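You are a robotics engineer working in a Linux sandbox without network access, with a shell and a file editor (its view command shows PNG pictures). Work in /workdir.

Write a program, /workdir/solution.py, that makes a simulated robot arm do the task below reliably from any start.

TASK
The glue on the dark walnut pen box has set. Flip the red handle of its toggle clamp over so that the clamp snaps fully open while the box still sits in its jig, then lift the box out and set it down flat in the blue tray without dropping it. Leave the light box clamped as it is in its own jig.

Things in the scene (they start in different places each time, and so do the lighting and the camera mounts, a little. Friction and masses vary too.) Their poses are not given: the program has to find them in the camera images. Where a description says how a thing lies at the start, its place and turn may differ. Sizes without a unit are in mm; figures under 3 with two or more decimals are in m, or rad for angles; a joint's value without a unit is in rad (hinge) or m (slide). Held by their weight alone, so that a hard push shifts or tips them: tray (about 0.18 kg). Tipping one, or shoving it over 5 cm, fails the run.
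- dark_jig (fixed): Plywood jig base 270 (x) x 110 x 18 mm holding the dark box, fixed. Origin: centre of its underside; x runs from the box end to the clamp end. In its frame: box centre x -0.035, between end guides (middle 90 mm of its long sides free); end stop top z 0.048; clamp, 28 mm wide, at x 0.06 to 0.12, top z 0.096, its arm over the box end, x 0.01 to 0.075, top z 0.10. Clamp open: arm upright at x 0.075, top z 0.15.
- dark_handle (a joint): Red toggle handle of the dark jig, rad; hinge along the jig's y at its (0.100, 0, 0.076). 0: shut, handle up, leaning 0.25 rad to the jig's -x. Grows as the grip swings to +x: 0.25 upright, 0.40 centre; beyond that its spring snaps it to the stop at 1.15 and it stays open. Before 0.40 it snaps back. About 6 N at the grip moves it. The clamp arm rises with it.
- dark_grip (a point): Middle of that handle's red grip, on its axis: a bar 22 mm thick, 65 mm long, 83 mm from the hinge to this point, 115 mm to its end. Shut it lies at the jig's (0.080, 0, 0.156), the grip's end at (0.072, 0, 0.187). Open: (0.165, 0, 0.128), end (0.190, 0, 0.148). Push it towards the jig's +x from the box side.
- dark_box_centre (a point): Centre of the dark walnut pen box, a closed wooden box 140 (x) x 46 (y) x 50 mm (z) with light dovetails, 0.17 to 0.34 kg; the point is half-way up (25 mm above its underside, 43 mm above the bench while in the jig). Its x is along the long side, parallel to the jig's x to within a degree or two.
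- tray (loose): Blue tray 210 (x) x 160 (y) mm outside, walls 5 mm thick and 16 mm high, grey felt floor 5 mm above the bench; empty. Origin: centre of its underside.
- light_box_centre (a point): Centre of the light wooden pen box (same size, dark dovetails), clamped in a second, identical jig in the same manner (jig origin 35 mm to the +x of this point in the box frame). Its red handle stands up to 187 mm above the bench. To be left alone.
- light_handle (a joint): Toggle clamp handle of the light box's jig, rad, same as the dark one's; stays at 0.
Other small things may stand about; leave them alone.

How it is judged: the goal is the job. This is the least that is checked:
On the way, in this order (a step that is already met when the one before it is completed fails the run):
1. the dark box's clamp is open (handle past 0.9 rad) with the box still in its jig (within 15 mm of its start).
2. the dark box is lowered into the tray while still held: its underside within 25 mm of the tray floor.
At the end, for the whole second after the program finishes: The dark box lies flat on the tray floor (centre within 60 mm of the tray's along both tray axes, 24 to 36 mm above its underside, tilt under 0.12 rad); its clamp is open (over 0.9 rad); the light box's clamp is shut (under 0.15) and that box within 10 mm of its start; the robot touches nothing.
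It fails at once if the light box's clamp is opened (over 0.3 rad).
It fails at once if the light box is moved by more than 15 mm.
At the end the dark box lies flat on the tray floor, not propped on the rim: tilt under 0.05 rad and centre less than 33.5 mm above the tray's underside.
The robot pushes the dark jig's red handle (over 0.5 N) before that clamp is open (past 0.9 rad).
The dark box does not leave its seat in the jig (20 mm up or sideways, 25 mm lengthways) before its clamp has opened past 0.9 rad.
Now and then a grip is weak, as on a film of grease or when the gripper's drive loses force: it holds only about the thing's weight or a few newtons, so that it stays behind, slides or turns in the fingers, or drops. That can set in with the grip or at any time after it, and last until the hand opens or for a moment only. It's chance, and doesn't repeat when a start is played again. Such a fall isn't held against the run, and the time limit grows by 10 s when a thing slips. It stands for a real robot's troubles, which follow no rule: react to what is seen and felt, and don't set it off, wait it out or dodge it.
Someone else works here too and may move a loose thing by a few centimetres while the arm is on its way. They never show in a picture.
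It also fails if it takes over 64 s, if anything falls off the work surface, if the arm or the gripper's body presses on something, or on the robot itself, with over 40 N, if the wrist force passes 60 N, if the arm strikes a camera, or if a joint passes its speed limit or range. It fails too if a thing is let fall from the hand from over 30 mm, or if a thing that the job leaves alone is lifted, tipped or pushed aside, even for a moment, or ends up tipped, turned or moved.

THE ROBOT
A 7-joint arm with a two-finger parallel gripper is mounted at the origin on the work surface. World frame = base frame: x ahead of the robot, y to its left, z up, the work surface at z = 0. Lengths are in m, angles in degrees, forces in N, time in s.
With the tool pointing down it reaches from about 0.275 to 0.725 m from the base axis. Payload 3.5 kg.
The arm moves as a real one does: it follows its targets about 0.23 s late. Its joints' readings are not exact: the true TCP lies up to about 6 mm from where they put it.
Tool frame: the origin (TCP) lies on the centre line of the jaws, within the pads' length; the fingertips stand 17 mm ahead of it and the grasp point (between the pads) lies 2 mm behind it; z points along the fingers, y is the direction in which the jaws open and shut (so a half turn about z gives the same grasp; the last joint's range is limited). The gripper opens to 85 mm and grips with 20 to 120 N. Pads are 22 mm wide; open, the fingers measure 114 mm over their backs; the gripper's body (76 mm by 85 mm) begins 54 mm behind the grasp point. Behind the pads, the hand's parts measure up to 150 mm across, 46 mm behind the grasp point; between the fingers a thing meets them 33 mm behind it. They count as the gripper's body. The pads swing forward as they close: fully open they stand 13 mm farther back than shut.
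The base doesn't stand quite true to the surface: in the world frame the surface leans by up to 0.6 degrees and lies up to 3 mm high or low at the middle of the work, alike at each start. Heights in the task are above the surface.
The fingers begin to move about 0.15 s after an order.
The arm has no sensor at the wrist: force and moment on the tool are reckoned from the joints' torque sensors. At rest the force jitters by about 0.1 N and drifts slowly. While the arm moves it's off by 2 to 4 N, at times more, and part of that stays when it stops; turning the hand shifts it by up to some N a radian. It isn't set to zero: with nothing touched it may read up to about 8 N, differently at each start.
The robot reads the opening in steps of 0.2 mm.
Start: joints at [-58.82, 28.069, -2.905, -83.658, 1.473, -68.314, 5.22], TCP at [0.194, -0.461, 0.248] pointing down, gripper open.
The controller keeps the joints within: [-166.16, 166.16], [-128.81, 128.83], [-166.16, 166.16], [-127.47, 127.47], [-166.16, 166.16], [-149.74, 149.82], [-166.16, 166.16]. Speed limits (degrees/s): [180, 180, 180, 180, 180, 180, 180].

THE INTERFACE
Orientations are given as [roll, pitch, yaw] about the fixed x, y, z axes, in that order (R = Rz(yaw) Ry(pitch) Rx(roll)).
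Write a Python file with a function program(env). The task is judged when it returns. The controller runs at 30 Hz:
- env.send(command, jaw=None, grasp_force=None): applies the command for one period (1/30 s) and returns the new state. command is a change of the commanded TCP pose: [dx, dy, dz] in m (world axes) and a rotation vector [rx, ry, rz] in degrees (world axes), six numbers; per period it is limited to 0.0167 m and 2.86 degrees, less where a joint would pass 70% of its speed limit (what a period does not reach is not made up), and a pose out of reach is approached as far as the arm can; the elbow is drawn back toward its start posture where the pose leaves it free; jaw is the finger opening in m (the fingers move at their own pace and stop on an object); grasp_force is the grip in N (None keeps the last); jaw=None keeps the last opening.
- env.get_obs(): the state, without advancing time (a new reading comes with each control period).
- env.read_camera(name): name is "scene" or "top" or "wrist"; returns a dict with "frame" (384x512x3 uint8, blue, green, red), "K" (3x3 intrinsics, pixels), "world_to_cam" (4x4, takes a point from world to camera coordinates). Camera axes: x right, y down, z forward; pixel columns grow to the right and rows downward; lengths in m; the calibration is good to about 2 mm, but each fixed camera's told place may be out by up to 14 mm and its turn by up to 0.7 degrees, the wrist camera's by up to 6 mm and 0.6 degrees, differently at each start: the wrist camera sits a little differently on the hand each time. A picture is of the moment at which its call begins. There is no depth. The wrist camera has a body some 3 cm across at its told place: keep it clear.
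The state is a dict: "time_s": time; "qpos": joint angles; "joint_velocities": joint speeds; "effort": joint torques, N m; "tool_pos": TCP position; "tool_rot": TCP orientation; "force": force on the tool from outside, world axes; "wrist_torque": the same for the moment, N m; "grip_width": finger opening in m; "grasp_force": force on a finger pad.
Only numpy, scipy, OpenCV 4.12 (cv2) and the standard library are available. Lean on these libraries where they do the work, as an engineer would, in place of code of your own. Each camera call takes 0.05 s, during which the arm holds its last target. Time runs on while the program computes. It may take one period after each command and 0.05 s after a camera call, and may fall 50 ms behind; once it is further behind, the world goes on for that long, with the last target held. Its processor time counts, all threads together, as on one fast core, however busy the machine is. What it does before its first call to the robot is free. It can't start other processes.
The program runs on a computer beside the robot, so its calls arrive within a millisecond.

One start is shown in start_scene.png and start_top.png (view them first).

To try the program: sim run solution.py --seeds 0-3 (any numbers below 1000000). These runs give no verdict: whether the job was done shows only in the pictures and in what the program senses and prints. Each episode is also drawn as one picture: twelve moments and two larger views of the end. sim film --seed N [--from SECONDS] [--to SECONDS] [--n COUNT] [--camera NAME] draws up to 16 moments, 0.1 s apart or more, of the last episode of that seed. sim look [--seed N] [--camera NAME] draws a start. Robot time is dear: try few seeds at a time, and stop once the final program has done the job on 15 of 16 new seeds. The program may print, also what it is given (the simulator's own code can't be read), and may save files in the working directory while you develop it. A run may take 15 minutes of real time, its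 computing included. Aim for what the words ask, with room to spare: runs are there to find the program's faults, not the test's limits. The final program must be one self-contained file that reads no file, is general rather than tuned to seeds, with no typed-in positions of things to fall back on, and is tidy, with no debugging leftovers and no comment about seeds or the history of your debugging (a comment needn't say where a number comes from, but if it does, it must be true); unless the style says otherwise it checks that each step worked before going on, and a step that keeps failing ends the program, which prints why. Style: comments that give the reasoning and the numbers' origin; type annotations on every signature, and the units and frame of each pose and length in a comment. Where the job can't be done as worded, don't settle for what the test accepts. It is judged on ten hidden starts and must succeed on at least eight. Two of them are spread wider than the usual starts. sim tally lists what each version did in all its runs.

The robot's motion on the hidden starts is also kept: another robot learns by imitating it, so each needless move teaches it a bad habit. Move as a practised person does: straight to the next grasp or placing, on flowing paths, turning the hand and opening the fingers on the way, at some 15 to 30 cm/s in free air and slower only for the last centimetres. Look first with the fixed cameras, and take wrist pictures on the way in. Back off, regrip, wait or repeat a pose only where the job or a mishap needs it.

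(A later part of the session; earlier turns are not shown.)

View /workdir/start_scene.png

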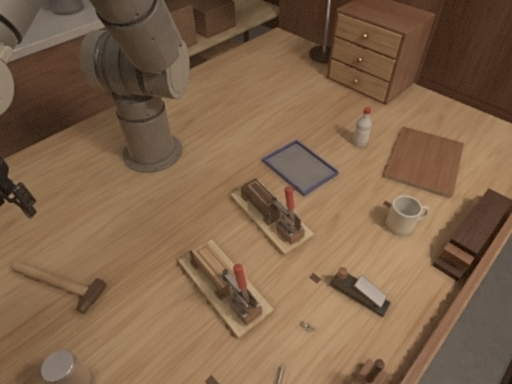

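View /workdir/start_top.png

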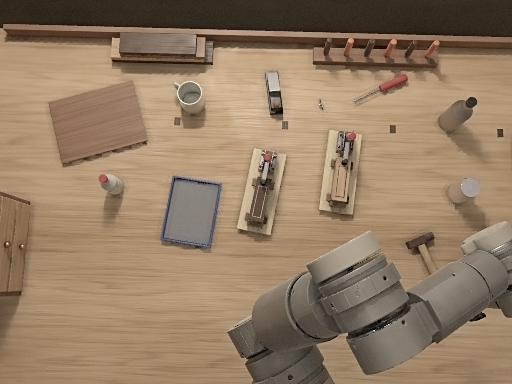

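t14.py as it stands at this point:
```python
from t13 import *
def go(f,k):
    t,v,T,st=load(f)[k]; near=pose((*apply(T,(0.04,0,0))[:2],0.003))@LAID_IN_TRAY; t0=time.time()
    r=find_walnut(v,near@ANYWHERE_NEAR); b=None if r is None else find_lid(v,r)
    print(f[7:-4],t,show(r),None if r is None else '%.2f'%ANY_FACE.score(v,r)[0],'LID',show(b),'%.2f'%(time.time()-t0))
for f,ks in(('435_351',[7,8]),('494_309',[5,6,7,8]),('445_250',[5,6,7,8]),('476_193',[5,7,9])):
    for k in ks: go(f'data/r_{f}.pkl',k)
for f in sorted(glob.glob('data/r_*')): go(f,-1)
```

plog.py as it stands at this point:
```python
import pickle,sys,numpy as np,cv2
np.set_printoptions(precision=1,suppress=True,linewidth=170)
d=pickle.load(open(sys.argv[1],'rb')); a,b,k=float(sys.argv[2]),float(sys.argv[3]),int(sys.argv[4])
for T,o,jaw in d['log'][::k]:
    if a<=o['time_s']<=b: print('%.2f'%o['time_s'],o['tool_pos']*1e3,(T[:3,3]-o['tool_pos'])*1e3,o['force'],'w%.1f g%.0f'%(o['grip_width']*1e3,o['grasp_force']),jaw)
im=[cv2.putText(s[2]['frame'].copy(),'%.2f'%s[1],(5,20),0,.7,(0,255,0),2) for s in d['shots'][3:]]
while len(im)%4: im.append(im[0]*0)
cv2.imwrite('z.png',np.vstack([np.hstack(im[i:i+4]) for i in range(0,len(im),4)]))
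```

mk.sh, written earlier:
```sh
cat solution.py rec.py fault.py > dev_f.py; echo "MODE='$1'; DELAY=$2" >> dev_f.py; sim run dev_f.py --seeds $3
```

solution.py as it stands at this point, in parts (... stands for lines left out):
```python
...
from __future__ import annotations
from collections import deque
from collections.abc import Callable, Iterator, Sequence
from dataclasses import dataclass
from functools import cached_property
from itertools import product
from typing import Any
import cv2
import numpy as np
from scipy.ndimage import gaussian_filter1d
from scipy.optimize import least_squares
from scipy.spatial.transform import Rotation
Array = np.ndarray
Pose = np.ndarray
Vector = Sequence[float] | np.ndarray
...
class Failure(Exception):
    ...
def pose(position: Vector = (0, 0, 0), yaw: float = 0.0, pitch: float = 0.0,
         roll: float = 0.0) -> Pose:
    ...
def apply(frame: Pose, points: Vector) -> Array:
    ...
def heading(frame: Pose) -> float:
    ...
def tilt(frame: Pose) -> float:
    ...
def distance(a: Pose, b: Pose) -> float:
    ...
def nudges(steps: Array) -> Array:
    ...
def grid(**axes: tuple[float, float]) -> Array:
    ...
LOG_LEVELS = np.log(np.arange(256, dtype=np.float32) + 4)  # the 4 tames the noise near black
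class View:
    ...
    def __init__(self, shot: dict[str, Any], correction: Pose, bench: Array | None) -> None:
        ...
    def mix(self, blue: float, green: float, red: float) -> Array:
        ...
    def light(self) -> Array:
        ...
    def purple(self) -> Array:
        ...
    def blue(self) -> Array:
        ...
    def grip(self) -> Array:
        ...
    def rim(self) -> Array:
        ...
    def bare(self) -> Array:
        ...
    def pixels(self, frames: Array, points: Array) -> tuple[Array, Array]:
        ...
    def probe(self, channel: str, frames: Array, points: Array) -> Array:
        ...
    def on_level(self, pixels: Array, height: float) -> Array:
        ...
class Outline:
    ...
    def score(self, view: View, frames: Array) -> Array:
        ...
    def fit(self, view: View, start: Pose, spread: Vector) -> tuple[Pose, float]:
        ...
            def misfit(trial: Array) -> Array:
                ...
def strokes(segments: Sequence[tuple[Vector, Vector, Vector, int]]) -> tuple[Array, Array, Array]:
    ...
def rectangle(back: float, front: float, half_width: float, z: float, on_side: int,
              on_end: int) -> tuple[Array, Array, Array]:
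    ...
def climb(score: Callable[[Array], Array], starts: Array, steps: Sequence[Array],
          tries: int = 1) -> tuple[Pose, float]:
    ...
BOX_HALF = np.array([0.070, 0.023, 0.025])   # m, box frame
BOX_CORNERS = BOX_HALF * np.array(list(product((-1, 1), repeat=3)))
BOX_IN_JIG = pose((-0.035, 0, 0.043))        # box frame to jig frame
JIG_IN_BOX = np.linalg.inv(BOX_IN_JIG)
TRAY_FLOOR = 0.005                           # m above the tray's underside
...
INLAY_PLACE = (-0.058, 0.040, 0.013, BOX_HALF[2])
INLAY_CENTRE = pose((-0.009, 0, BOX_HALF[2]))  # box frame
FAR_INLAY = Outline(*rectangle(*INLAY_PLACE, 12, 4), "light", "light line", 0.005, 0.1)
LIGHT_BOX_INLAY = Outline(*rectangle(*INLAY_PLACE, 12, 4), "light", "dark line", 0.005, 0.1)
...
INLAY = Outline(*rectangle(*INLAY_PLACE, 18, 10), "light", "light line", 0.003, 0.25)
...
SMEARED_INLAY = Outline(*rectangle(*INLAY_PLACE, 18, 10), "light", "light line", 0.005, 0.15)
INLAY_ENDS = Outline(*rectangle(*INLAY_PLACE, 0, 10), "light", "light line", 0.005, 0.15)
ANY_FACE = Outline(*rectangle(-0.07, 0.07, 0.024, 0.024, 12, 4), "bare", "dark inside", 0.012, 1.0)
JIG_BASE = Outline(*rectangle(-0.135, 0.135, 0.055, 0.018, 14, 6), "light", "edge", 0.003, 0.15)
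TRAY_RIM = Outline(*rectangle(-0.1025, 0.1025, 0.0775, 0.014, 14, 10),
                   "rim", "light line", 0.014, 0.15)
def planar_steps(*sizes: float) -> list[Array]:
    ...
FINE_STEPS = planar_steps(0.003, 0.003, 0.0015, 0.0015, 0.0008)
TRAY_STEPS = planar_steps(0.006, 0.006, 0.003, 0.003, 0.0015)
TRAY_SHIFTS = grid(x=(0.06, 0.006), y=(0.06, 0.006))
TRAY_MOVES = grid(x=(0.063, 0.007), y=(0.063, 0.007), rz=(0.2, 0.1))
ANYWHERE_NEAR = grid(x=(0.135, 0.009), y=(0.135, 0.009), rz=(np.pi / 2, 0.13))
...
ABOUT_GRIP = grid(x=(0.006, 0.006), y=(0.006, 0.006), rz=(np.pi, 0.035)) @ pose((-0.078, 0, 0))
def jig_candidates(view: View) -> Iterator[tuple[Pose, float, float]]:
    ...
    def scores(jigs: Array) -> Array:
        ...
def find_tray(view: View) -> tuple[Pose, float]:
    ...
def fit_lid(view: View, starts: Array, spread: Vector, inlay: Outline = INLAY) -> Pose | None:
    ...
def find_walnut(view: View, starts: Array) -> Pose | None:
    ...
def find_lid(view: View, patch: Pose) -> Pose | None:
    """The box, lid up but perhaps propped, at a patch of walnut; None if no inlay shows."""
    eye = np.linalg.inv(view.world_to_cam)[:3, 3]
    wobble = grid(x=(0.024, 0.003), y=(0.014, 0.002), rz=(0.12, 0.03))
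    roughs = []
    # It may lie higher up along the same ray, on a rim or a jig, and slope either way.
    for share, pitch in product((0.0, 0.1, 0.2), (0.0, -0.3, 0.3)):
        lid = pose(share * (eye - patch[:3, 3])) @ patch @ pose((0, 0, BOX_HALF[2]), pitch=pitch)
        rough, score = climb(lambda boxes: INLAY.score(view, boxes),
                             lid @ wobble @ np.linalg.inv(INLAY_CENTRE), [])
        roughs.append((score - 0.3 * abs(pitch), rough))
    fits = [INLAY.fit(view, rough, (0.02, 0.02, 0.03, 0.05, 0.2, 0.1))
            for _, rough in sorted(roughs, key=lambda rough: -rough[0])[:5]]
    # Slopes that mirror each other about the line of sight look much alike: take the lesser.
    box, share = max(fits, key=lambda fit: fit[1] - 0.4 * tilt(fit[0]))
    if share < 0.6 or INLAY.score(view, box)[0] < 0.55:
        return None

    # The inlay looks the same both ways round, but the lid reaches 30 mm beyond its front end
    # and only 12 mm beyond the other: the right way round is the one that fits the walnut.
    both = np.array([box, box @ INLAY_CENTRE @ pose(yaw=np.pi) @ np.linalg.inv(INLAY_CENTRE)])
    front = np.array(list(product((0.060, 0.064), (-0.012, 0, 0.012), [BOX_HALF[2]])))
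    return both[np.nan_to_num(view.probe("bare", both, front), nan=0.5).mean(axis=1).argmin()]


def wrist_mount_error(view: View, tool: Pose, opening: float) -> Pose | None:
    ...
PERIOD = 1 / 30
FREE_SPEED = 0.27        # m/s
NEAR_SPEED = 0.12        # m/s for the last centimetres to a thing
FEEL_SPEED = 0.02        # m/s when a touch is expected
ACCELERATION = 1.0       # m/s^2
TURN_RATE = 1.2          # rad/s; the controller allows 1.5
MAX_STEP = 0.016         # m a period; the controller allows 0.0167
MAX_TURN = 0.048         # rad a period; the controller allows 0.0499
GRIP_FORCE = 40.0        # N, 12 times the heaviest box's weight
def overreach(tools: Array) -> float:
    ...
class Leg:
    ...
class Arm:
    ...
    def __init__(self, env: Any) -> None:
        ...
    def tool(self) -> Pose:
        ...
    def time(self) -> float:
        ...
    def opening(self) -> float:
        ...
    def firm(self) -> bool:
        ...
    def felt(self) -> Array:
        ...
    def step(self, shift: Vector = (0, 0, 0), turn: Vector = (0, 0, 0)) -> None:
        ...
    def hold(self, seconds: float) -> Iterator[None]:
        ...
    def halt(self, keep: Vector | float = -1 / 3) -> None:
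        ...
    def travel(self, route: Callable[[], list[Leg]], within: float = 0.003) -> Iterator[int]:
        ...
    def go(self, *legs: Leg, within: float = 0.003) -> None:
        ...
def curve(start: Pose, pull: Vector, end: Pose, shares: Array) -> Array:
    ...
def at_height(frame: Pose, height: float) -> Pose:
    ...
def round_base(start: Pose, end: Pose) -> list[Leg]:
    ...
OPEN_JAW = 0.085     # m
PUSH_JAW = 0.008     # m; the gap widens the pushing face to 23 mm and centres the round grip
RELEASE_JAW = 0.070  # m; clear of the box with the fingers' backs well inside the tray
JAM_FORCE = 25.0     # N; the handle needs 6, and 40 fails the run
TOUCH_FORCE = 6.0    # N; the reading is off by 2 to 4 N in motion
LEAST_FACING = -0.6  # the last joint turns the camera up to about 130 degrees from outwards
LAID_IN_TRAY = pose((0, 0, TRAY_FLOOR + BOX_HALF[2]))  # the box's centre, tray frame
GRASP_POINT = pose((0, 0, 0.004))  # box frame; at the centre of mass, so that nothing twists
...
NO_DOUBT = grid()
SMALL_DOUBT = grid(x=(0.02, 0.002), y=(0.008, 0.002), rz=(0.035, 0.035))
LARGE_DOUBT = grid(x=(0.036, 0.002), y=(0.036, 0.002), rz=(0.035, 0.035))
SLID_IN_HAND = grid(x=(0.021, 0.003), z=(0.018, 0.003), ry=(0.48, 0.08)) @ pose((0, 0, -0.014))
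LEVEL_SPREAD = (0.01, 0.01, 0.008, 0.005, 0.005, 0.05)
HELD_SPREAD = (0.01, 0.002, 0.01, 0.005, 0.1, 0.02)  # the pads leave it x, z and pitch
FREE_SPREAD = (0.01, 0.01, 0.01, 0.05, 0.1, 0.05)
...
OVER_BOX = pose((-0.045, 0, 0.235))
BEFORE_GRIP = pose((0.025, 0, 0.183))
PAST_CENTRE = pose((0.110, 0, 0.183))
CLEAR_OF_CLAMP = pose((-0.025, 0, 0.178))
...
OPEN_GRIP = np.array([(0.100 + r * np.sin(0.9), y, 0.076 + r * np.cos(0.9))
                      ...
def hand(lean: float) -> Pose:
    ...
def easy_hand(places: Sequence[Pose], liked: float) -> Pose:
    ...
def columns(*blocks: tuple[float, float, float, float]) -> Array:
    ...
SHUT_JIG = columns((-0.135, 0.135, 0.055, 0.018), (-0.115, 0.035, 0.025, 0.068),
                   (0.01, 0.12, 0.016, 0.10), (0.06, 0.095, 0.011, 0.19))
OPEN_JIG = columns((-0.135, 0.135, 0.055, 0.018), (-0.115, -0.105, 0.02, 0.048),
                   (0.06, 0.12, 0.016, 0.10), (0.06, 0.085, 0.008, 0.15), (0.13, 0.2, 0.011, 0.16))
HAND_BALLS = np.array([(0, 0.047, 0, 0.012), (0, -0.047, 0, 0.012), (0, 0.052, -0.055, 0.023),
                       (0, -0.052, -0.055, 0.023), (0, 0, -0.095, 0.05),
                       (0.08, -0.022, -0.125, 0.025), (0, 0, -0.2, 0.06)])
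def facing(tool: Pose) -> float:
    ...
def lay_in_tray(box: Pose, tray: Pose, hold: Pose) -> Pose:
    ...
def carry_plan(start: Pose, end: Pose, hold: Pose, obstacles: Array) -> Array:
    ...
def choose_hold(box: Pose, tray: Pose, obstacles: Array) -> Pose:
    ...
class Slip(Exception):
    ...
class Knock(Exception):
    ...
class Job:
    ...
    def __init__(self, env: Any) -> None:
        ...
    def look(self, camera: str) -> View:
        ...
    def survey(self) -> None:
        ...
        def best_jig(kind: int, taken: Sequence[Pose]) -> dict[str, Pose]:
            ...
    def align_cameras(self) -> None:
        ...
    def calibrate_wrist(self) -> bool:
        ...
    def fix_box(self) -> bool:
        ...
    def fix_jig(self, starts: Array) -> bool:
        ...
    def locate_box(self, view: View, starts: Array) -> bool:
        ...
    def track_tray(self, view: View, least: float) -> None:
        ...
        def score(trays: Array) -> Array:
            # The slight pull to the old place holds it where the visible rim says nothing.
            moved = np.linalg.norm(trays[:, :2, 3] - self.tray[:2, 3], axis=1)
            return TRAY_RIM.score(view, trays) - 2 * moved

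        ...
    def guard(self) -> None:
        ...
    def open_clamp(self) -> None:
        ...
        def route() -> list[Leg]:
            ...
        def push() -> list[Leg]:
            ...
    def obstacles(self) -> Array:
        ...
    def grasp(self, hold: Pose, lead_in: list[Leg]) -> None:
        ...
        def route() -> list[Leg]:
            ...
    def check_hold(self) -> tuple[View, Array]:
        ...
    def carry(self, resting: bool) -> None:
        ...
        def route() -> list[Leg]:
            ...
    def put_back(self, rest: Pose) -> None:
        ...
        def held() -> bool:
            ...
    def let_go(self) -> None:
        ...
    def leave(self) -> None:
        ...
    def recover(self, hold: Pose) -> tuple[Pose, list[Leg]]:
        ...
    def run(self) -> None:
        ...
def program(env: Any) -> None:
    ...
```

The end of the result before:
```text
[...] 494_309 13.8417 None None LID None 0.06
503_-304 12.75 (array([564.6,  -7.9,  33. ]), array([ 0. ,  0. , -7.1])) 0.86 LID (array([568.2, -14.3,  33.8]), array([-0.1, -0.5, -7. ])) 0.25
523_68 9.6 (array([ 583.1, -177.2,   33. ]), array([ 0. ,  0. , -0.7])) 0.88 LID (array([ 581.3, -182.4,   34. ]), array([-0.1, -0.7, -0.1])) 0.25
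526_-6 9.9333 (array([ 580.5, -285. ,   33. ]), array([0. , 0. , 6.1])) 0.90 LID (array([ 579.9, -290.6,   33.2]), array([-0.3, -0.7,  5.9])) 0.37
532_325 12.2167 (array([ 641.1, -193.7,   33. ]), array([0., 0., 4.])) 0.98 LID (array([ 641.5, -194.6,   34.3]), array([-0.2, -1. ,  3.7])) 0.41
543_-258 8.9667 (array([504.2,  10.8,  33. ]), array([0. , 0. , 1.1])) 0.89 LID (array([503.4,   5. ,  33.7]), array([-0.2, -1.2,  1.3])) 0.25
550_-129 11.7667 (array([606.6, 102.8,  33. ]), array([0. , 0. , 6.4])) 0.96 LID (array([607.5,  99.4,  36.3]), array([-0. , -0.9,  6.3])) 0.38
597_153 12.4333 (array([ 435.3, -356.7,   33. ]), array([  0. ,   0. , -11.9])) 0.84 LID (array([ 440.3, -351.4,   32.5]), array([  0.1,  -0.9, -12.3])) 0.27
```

```bash
cd /workdir; python3 - <<'E'
s=open('solution.py').read()
a="    if share < 0.6 or INLAY.score(view, box)[0] < 0.55:\n"
assert a in s
s=s.replace(a,"    if share < 0.55 or INLAY_ENDS.score(view, box)[0] < 0.4 or box[2, 3] < patch[2, 3] - 0.015:\n        # Glare on the grain makes long light lines too, but no cross lines at the right depth.\n")
open('solution.py','w').write(s)
E
OPENBLAS_NUM_THREADS=1 python3 t14.py | grep -c "LID (" ; cat solution.py rec.py > dev.py; sim run dev.py --seeds 12,15 | grep -v drawn;  sh mk.sh drop 2.2 9-10 | grep -v drawn; sh mk.sh stay 0 5 | grep -v drawn
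```

```text
22
seed 12: ran (14.01 s, 0.07 s of it while the program computed)
  peaks (forces smoothed over 0.04 s; joint_speed as a share of its limit): {'wrist_N': 24.18, 'joint_speed': 0.3}
  printed:
      jig t=3.16 True [-4.   2.7  5.2] -0.8
      jig t=3.51 True [-0.8  0.2 -1.6] -0.3
      box t=5.84 True [-0.2 -0.9 -0.9] 0.2
      tray t=6.53 None [2. 9. 0.] 0.7 sc 0.91
      hold t=6.97 moved 0.0 [1.4 0.3 4.6] [0.4 0.  5.2] gf 42
      hold t=7.36 moved 0.5 [1.6 0.3 4.8] [0.4 0.  5.2] gf 42
      tray t=9.61 None [0. 0. 0.] -0.7 sc 0.90
      hold t=10.09 moved 0.3 [1.5 0.3 4.9] [0.4 0.  5.2] gf 42
      tray t=10.09 None [-12. -16.   0.] -0.0 sc 0.41
      hold t=10.38 moved 0.2 [1.5 0.3 5. ] [0.4 0.  5.2] gf 42
      tray t=10.38 None [10.  2.  0.] -0.0 sc 0.68
      let go t=11.56 z above expected -0.8
      tray t=12.66 None [ 3. -0.  0.] -0.9 sc 0.89
    done: the clamp is open and the dark box lies in the tray
    data/r_435_351.pkl yaw 2 jigz 3.7 tray [ 0.579 -0.276]
      final [-1.2 -1.2 29.3] yaw 0.8 tilt 0.3
seed 15: ran (10.87 s, 0.07 s of it while the program computed)
  peaks (forces smoothed over 0.04 s; joint_speed as a share of its limit): {'wrist_N': 18.55, 'joint_speed': 0.23}
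  printed:
      jig t=1.78 True [ 6.3 -2.   3.5] 0.1
      jig t=2.13 True [ 0.6 -3.5 -0.8] -0.8
      box t=4.53 True [-2.1 -1.9 -2.3] -0.3
      tray t=5.22 None [0. 0. 0.] 0.7 sc 0.92
      hold t=5.67 moved 0.0 [2.9 0.1 1.8] [ 0.7 -0.6  4.9] gf 42
      hold t=6.05 moved 0.5 [2.6 0.1 1.8] [ 0.7 -0.6  4.9] gf 42
      tray t=6.67 None [-1. -0.  0.] -0.7 sc 0.84
      hold t=7.15 moved 0.7 [3.  0.1 1.9] [ 0.7 -0.6  4.9] gf 42
      tray t=7.15 None [-6.  1.  0.] 0.7 sc 0.44
      hold t=7.43 moved 0.5 [2.7 0.1 1.8] [ 0.7 -0.6  4.9] gf 42
      tray t=7.43 None [1. 2. 0.] 0.9 sc 0.65
      let go t=8.42 z above expected -1.2
      tray t=9.52 None [1. 2. 0.] -3.4 sc 0.90
    done: the clamp is open and the dark box lies in the tray
    data/r_551_-127.pkl yaw -12 jigz 2.7 tray [0.596 0.099]
      final [-1.6 -3.2 32.8] yaw 2.8 tilt 0.5
2 run
seed 9: ran (18.05 s, 0.43 s of it while the program computed)
  peaks (forces smoothed over 0.04 s; joint_speed as a share of its limit): {'wrist_N': 11.94, 'joint_speed': 0.54}; upsets: ['tray was moved 22 mm at 13.9 s']
  printed:
      jig t=2.95 True [2.1 1.2 4.3] 0.6
      jig t=3.33 True [-0.4 -0.5 -2. ] -0.5
      box t=5.70 True [-1.8 -0.7 -0.6] -0.0
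      tray t=6.35 None [ 4. 15.  0.] 0.2 sc 0.93
      hold t=6.80 moved 0.0 [1.6 0.  2.9] [0.5 0.2 5.1] gf 42
      hold t=7.18 moved 0.7 [ 1.5 -0.1  2.5] [0.5 0.2 5.1] gf 42
      injected drop at 8.7
    the box has left the fingers; taking it again
      locate t=9.90 True True [422.2 -94.   27.5] [-0.6 -0.5 36.3]
      tray t=9.90 None [0. 0. 0.] 0.0 sc 0.00
      box t=11.65 True [-1.1 -0.1 -1.2] 0.2
      tray t=12.27 None [0. 0. 0.] -0.5 sc 0.92
      hold t=12.72 moved 15.8 [ 1.1 -0.1 11.7] [ 1.4  0.5 12.8] gf 43
      hold t=13.10 moved 0.4 [ 1.2 -0.  11.9] [ 1.4  0.5 12.8] gf 42
      tray t=13.85 None [ 3. -2.  0.] 1.6 sc 0.91
      hold t=14.37 moved 0.2 [ 1.4  0.  12. ] [ 1.4  0.5 12.8] gf 42
      tray t=14.37 None [-26. -27.   0.] -3.0 sc 0.31
      hold t=14.58 moved 0.1 [ 1.3 -0.1 11.9] [ 1.4  0.5 12.8] gf 42
      tray t=14.58 None [ 1. -0.  0.] 2.8 sc 0.51
      let go t=15.60 z above expected 1.2
      tray t=16.70 None [-0.  0.  0.] -1.4 sc 0.94
    done: the clamp is open and the dark box lies in the tray
    data/r_494_309.pkl yaw 19 jigz 2.3 tray [ 0.584 -0.331]
      final [ 0.8  0.8 30.6] yaw -179.1 tilt 0.5
seed 10: ran (17.5 s, 0.35 s of it while the program computed)
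  peaks (forces smoothed over 0.04 s; joint_speed as a share of its limit): {'wrist_N': 20.8, 'joint_speed': 0.52}
  printed:
      jig t=2.88 True [ 4.7 -9.1  4.1] 1.0
      jig t=3.23 True [-0.6 -0.1 -1.1] -0.2
      box t=5.59 True [ 0.  -1.1 -0.6] -0.0
      tray t=6.28 None [ 0. -0.  0.] 0.7 sc 0.90
      hold t=6.72 moved 0.0 [0.9 0.2 4.1] [0.3 0.  5.2] gf 42
      hold t=7.11 moved 0.3 [0.8 0.2 4. ] [0.3 0.  5.2] gf 42
      injected drop at 8.625
    the box has left the fingers; taking it again
      locate t=9.89 True False [ 339.3 -178.3   33. ] [  0.    0.  -58.9]
      tray t=9.89 None [0. 0. 0.] -0.0 sc 0.22
      box t=11.43 True [ 4.  -7.2  0. ] 0.6
      tray t=12.04 None [0. 1. 0.] -0.0 sc 0.88
      hold t=12.49 moved 15.9 [-0.4 -0.8 13. ] [-0.4 -0.8 13. ] gf 44
      hold t=12.88 moved 0.0 [-0.4 -0.8 13. ] [-0.4 -0.8 13. ] gf 42
      tray t=13.56 None [-1.  0.  0.] -0.7 sc 0.86
      hold t=14.04 moved 0.0 [-0.4 -0.8 13. ] [-0.4 -0.8 13. ] gf 42
      tray t=14.04 None [ 4. -3.  0.] 0.0 sc 0.56
      hold t=14.26 moved 0.0 [-0.4 -0.8 13. ] [-0.4 -0.8 13. ] gf 42
      tray t=14.26 None [-8.  1.  0.] 0.0 sc 0.70
      let go t=14.94 z above expected 7.3
      locate t=16.04 True False [ 547.9 -333.8   33. ] [  0.    0.  175.8]
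      tray t=16.04 None [0. 0. 0.] 0.0 sc 0.85
    stopped: the box lies flat in the tray, but its fall has rolled it over
    data/r_445_250.pkl yaw -3 jigz 3.0 tray [ 0.55  -0.332]
      final [ 1.5  2.2 30. ] yaw 0.0 tilt 0.0
2 run
seed 5: ran (14.72 s)
  peaks (forces smoothed over 0.04 s; joint_speed as a share of its limit): {'wrist_N': 21.96, 'joint_speed': 0.3}
  printed:
      jig t=3.05 True [ 2.8 17.8  5.6] -0.1
      jig t=3.40 True [-2.1  1.2 -4.2] -0.1
      box t=5.83 True [ 0.  -0.8  0.1] -0.1
      tray t=6.48 None [0. 0. 0.] -0.0 sc 0.83
      hold t=6.90 moved 0.0 [0.7 0.1 4.8] [ 0.7 -0.6  4.8] gf 0
      hold t=7.28 moved 17.6 [ 0.9 -0.1 20.3] [ 0.9 -0.1 20.3] gf 0
      hold t=7.63 moved 24.4 [-0.   0.2 42.4] [-0.   0.2 42.4] gf 0
    the box slides in the fingers; taking it again
      let go t=7.63 z above expected 12.4
      box t=7.92 True [-0.1 -3.5 -2.5] 0.3
      tray t=8.47 None [ 0. -0.  0.] -0.0 sc 0.85
      hold t=8.82 moved 42.6 [1.5 0.5 3.4] [0.7 0.7 5.6] gf 44
      hold t=9.20 moved 2.1 [1.  0.4 2.8] [0.7 0.7 5.6] gf 43
      tray t=10.45 None [0. 0. 0.] -0.0 sc 0.77
      hold t=10.93 moved 0.9 [1.1 0.5 3.2] [0.7 0.7 5.6] gf 43
      tray t=10.93 None [-12. -22.   0.] -0.7 sc 0.49
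      hold t=11.22 moved 0.3 [1.1 0.5 3.4] [0.7 0.7 5.6] gf 43
      tray t=11.22 None [12. -1.  0.] 0.0 sc 0.67
      let go t=12.27 z above expected 0.1
      tray t=13.37 None [-0. -1.  0.] 0.7 sc 0.90
    done: the clamp is open and the dark box lies in the tray
    data/r_352_366.pkl yaw -10 jigz 1.4 tray [0.575 0.113]
      final [-0.  -0.9 31.8] yaw 179.2 tilt 0.7
1 run
```

```bash
cd /workdir; python3 - <<'E'
s=open('solution.py').read()
a="            moved = np.linalg.norm(trays[:, :2, 3] - self.tray[:2, 3], axis=1)\n"
assert a in s
s=s.replace(a,"            moved = np.abs((trays[:, :2, 3] - self.tray[:2, 3]) @ self.tray[:2, :2]).sum(axis=1)\n")
open('solution.py','w').write(s)
E
cat solution.py rec.py > dev.py; sim run dev.py --seeds 20-31 > o.txt; grep -v "drawn\|  hold\|  tray t\|  jig t.*True\|  box t.*True\|printed" o.txt; grep "hold" o.txt | awk '$4>4'; grep "  tray t" o.txt | awk '{print $NF}' | sort -n | head -8
```

```text
seed 20: ran (10.77 s, 0.11 s of it while the program computed)
  peaks (forces smoothed over 0.04 s; joint_speed as a share of its limit): {'wrist_N': 26.83, 'joint_speed': 0.25}; upsets: ['tray was moved 26 mm at 6.2 s']
      let go t=8.32 z above expected 0.1
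    done: the clamp is open and the dark box lies in the tray
    data/r_550_-299.pkl yaw 16 jigz 3.4 tray [0.587 0.029]
      final [ 0.4  3.5 30.9] yaw -178.8 tilt 0.5
seed 21: ran (11.62 s, 0.05 s of it while the program computed)
  peaks (forces smoothed over 0.04 s; joint_speed as a share of its limit): {'wrist_N': 28.82, 'joint_speed': 0.31}
      let go t=9.17 z above expected -0.5
    done: the clamp is open and the dark box lies in the tray
    data/r_572_128.pkl yaw -20 jigz 2.8 tray [ 0.553 -0.095]
      final [ 0.9 -1.8 30.3] yaw 3.0 tilt 1.1
seed 22: ran (12.0 s, 0.13 s of it while the program computed)
  peaks (forces smoothed over 0.04 s; joint_speed as a share of its limit): {'wrist_N': 44.83, 'joint_speed': 0.26}
      let go t=9.55 z above expected -2.3
    done: the clamp is open and the dark box lies in the tray
    data/r_573_238.pkl yaw 16 jigz 3.1 tray [0.45  0.023]
      final [ 1.7  2.7 29.7] yaw -178.7 tilt 1.1
seed 23: ran (10.87 s, 0.1 s of it while the program computed)
  peaks (forces smoothed over 0.04 s; joint_speed as a share of its limit): {'wrist_N': 33.8, 'joint_speed': 0.22}; upsets: ['tray was moved 27 mm at 1.2 s']
      let go t=8.42 z above expected -1.5
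    done: the clamp is open and the dark box lies in the tray
    data/r_555_-105.pkl yaw 8 jigz 3.4 tray [ 0.508 -0.333]
      final [-0.4 -1.4 29.3] yaw 1.2 tilt 0.8
seed 24: ran (11.07 s)
  peaks (forces smoothed over 0.04 s; joint_speed as a share of its limit): {'wrist_N': 48.89, 'joint_speed': 0.24}; upsets: ['tray was moved 35 mm at 6.5 s']
      let go t=8.62 z above expected -1.2
    done: the clamp is open and the dark box lies in the tray
    data/r_523_-286.pkl yaw -12 jigz 2.7 tray [0.452 0.144]
      final [ 1.6  2.7 30.2] yaw -179.2 tilt 0.9
seed 25: ran (13.91 s, 0.11 s of it while the program computed)
  peaks (forces smoothed over 0.04 s; joint_speed as a share of its limit): {'wrist_N': 16.25, 'joint_speed': 0.28}
      let go t=11.46 z above expected -1.8
    done: the clamp is open and the dark box lies in the tray
    data/r_523_323.pkl yaw -18 jigz 3.6 tray [ 0.486 -0.353]
      final [ 0.4 -2.6 29.2] yaw 1.5 tilt 1.2
seed 26: ran (10.67 s, 0.17 s of it while the program computed)
  peaks (forces smoothed over 0.04 s; joint_speed as a share of its limit): {'wrist_N': 10.74, 'joint_speed': 0.27}
      let go t=8.22 z above expected 8.1
    done: the clamp is open and the dark box lies in the tray
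    data/r_472_5.pkl yaw 23 jigz 0.2 tray [ 0.561 -0.21 ]
      final [ 1.2  1.8 34.8] yaw -179.1 tilt 1.2
seed 27: ran (11.4 s)
  peaks (forces smoothed over 0.04 s; joint_speed as a share of its limit): {'wrist_N': 16.45, 'joint_speed': 0.25}; upsets: ['tray was moved 32 mm at 7.1 s']
      let go t=8.95 z above expected 4.0
    done: the clamp is open and the dark box lies in the tray
    data/r_508_-362.pkl yaw -11 jigz 1.1 tray [0.519 0.254]
      final [ 1.2  3.4 32.1] yaw 179.9 tilt 0.9
seed 28: ran (11.42 s, 0.09 s of it while the program computed)
  peaks (forces smoothed over 0.04 s; joint_speed as a share of its limit): {'wrist_N': 56.63, 'joint_speed': 0.24}
      let go t=8.97 z above expected -2.1
    done: the clamp is open and the dark box lies in the tray
    data/r_546_40.pkl yaw 6 jigz 2.5 tray [ 0.429 -0.182]
      final [-1.2 -4.  29.7] yaw -0.1 tilt 1.6
seed 29: ran (12.38 s, 0.05 s of it while the program computed)
  peaks (forces smoothed over 0.04 s; joint_speed as a share of its limit): {'wrist_N': 38.59, 'joint_speed': 0.28}
      let go t=9.93 z above expected -1.1
    done: the clamp is open and the dark box lies in the tray
    data/r_588_-153.pkl yaw 3 jigz 1.3 tray [0.379 0.347]
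      final [ 2.4 -1.  33.4] yaw 1.0 tilt 1.3
seed 30: ran (13.27 s, 0.13 s of it while the program computed)
  peaks (forces smoothed over 0.04 s; joint_speed as a share of its limit): {'wrist_N': 9.98, 'joint_speed': 0.25}
      let go t=10.82 z above expected 2.3
    done: the clamp is open and the dark box lies in the tray
    data/r_456_319.pkl yaw 40 jigz 3.0 tray [ 0.522 -0.311]
      final [ 5.2  2.4 30.6] yaw 178.8 tilt 1.3
seed 31: ran (13.0 s, 0.13 s of it while the program computed)
  peaks (forces smoothed over 0.04 s; joint_speed as a share of its limit): {'wrist_N': 18.16, 'joint_speed': 0.22}; upsets: ['tray was moved 18 mm at 8.8 s']
      let go t=10.55 z above expected 0.1
    done: the clamp is open and the dark box lies in the tray
    data/r_570_116.pkl yaw -17 jigz 1.9 tray [ 0.596 -0.256]
      final [-3.6 -2.6 30.3] yaw 1.1 tilt 1.0
12 run
      hold t=9.72 moved 4.2 [1.4 0.1 1.4] [2.1 0.3 2.4] gf 42
0.45
0.48
0.50
0.52
0.53
0.54
0.56
0.57
```

```bash
cd /workdir; python3 plog.py data/r_546_40.pkl 8.6 9.4 1; python3 plog.py data/r_523_-286.pkl 8.3 9 1; python3 plog.py data/r_573_238.pkl 9.3 9.9 1
```

```text
8.61 [ 424.7 -184.5   40.7] [ 1.8 -0.1 -3.9] [-2.9  4.2  3.4] w45.6 g42 0.0
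8.64 [ 424.5 -184.5   39.9] [ 2.  -0.2 -3.8] [-3.   4.   3.3] w45.6 g42 0.0
8.68 [ 424.3 -184.4   39.2] [ 2.1 -0.2 -3.7] [-3.1  3.8  3.4] w45.6 g42 0.0
8.71 [ 424.1 -184.5   38.5] [ 2.2 -0.3 -3.6] [-3.1  3.5  3.2] w45.6 g42 0.0
8.74 [ 424.2 -184.5   37.8] [ 2.1 -0.2 -3.7] [-3.1  3.8  3.4] w45.6 g42 0.0
8.78 [ 424.4 -184.7   37.3] [ 1.8 -0.1 -3.8] [-3.6  3.7  3.8] w45.6 g42 0.0
8.81 [ 424.7 -184.8   36.7] [ 1.6 -0.1 -3.8] [-3.6  3.8  3.7] w45.6 g42 0.0
8.84 [ 424.8 -184.9   36.1] [ 1.4  0.  -3.9] [-3.8  4.1  4.1] w45.6 g42 0.0
8.88 [ 424.9 -184.9   35.4] [ 1.3  0.  -3.9] [-4.5  4.   6.7] w45.6 g42 0.0
8.91 [ 425.3 -185.2   35.4] [ 0.8  0.3 -4.5] [-3.3  3.8  7.1] w45.6 g42 0.0
8.94 [ 425.5 -185.3   35.3] [ 0.6  0.4 -5.1] [-12.9  12.1  42.3] w45.6 g47 0.0
8.97 [ 425.5 -185.4   35.3] [ 0.6  0.4 -5.7] [-12.   13.2  48.1] w45.6 g47 0.0
9.01 [ 425.5 -185.4   35.2] [-0.2 -0.   2. ] [-15.5  16.7  64.8] w45.6 g49 0.07
9.04 [ 425.5 -185.4   35.2] [-0.2 -0.   2. ] [-15.4  17.5  66.1] w45.6 g49 0.07
9.07 [ 425.7 -185.7   35.3] [-0.4  0.2  2. ] [-11.   13.3  53.7] w45.6 g48 0.07
9.11 [ 425.8 -185.9   35.3] [-0.5  0.4  1.9] [-8.7 12.1 43.7] w45.6 g47 0.07
9.14 [ 425.9 -186.    35.1] [-0.6  0.6  2.1] [-1.4  3.3  7.7] w47.0 g0 0.07
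9.18 [ 424.9 -185.8   34.4] [0.3 0.4 2.8] [-3.4  3.2  6.1] w51.5 g0 0.07
9.21 [ 424.2 -185.8   34.5] [1.1 0.3 2.7] [-4.5  3.3  5.8] w56.3 g0 0.07
9.24 [ 424.2 -185.9   35.1] [1.1 0.5 2.1] [-3.9  2.7  6.5] w61.1 g0 0.07
9.28 [ 424.1 -185.9   35.4] [1.1 0.4 1.8] [-3.9  2.7  6.1] w65.9 g0 0.07
9.31 [ 423.8 -185.8   35.5] [1.5 0.3 2.8] [-4.9  3.   5.5] w69.4 g0 0.07
9.34 [ 423.7 -185.8   35.8] [1.5 0.4 4.7] [-4.8  3.   5.6] w69.9 g0 0.07
9.38 [ 423.8 -185.9   36.3] [1.5 0.4 7.6] [-4.4  2.8  5.7] w70.1 g0 0.07
8.32 [446.3 142.2  40.8] [ 1.6  0.3 -4.2] [-0.1 -3.   0.9] w45.6 g42 0.0
8.35 [446.2 142.1  40.1] [ 1.8  0.4 -4.1] [-0.1 -2.7  0.7] w45.6 g42 0.0
8.38 [446.2 142.1  39.3] [ 1.9  0.4 -4.1] [-0.1 -2.5  0.8] w45.6 g42 0.0
8.42 [446.1 142.   38.6] [ 2.   0.5 -4. ] [ 0.2 -2.7  0.5] w45.6 g42 0.0
8.45 [446.  141.9  37.9] [ 2.1  0.5 -3.9] [ 0.5 -2.7  0.9] w45.6 g42 0.0
8.48 [446.  141.9  37.2] [ 2.2  0.6 -3.9] [ 0.3 -2.7  0.9] w45.6 g42 0.0
8.52 [445.9 141.8  36.4] [ 2.3  0.7 -3.8] [-0.6 -2.3  2.8] w45.6 g42 0.0
8.55 [446.5 141.9  36.4] [ 1.8  0.6 -4.5] [ 1.4 -2.8  2.8] w45.6 g42 0.0
8.58 [446.7 141.9  36.3] [ 1.6  0.6 -5. ] [-10.3  -2.5  38.3] w45.6 g46 0.0
8.62 [447.1 141.8  36.3] [ 1.2  0.7 -5.6] [-11.7  -1.1  47.6] w45.6 g47 0.0
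8.65 [447.7 141.7  36.2] [-1.5 -0.   1.9] [-11.6  -1.2  53.2] w45.6 g48 0.07
8.68 [448.  141.6  36.2] [-1.8  0.   1.9] [-10.1  -0.9  51.2] w45.6 g48 0.07
8.72 [448.  141.6  36.3] [-1.8  0.1  1.9] [-9.7  0.6 47.1] w45.6 g47 0.07
8.75 [448.  141.6  36.3] [-1.8  0.1  1.9] [-5.5 -0.1 35.4] w45.6 g46 0.07
8.78 [447.9 141.5  36.2] [-1.7  0.1  2. ] [ 3.3 -2.3  3.1] w47.0 g0 0.07
8.82 [446.7 140.9  35.5] [-0.5  0.7  2.7] [ 0.2 -4.1  1. ] w51.5 g0 0.07
8.85 [446.3 140.7  35.6] [-0.2  1.   2.5] [ 0.5 -4.2  1.1] w56.3 g0 0.07
8.88 [446.6 140.8  36.3] [-0.4  0.9  1.9] [ 1.5 -4.3  1.6] w61.1 g0 0.07
8.92 [446.3 140.7  36.6] [-0.2  0.9  1.5] [ 1.1 -4.2  2. ] w65.9 g0 0.07
8.95 [445.9 140.6  36.8] [0.3 1.1 2.5] [ 0.4 -4.   1.8] w69.4 g0 0.07
8.98 [445.7 140.6  37.1] [0.5 1.1 4.4] [ 0.9 -3.9  2. ] w69.9 g0 0.07
9.32 [443.3  22.   39.7] [ 2.8 -0.1 -3.8] [ 1.3 -4.3 -7.9] w45.6 g42 0.0
9.35 [443.2  21.9  39. ] [ 3.   0.  -3.7] [ 1.3 -4.3 -7.7] w45.6 g42 0.0
9.38 [443.1  21.7  38.3] [ 3.2  0.1 -3.6] [ 1.3 -4.7 -7.7] w45.6 g42 0.0
9.42 [443.2  21.6  37.6] [ 3.2  0.1 -3.6] [ 1.5 -4.7 -7.8] w45.6 g42 0.0
9.45 [443.5  21.5  37. ] [ 3.   0.1 -3.7] [ 1.7 -4.6 -7.6] w45.6 g42 0.0
9.48 [443.9  21.5  36.4] [ 2.7  0.1 -3.7] [ 2.  -4.6 -7.3] w45.6 g42 0.0
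9.52 [444.2  21.4  35.8] [ 2.5  0.  -3.8] [-2.  -2.8 15.2] w45.6 g44 0.0
9.55 [444.9  21.3  35.9] [ 2.   0.1 -4.5] [ 2.2 -3.5  0. ] w45.6 g42 0.0
9.58 [444.9  21.2  35.8] [-1.6  0.2  1.6] [-13.2   1.7  40.7] w45.6 g47 0.07
9.62 [444.9  21.2  35.8] [-1.6  0.2  1.6] [-11.1   0.2  37.8] w45.6 g47 0.07
9.65 [444.9  21.2  35.8] [-1.6  0.2  1.6] [-11.5  -0.9  39.5] w45.6 g47 0.07
9.68 [444.9  21.2  35.8] [-1.6  0.2  1.5] [-9.4 -1.  30.7] w45.6 g46 0.07
9.72 [445.2  21.3  35.7] [-1.9  0.1  1.6] [ 3.8 -4.5 -5.6] w47.0 g0 0.07
9.75 [444.9  21.7  35.2] [-1.5 -0.3  2.2] [ 2.1 -4.  -6.8] w51.5 g0 0.07
9.78 [444.2  21.8  35.2] [-0.9 -0.4  2.2] [ 0.4 -3.9 -6.7] w56.3 g0 0.07
9.82 [444.2  21.7  35.6] [-0.8 -0.3  1.8] [ 1.  -4.1 -6.5] w61.1 g0 0.07
9.85 [444.1  21.6  35.8] [-0.8 -0.2  1.5] [ 1.5 -3.7 -6.8] w65.9 g0 0.07
9.88 [443.6  21.4  36. ] [-0.3  0.   2.5] [ 1.2 -4.1 -7. ] w69.4 g0 0.07
```

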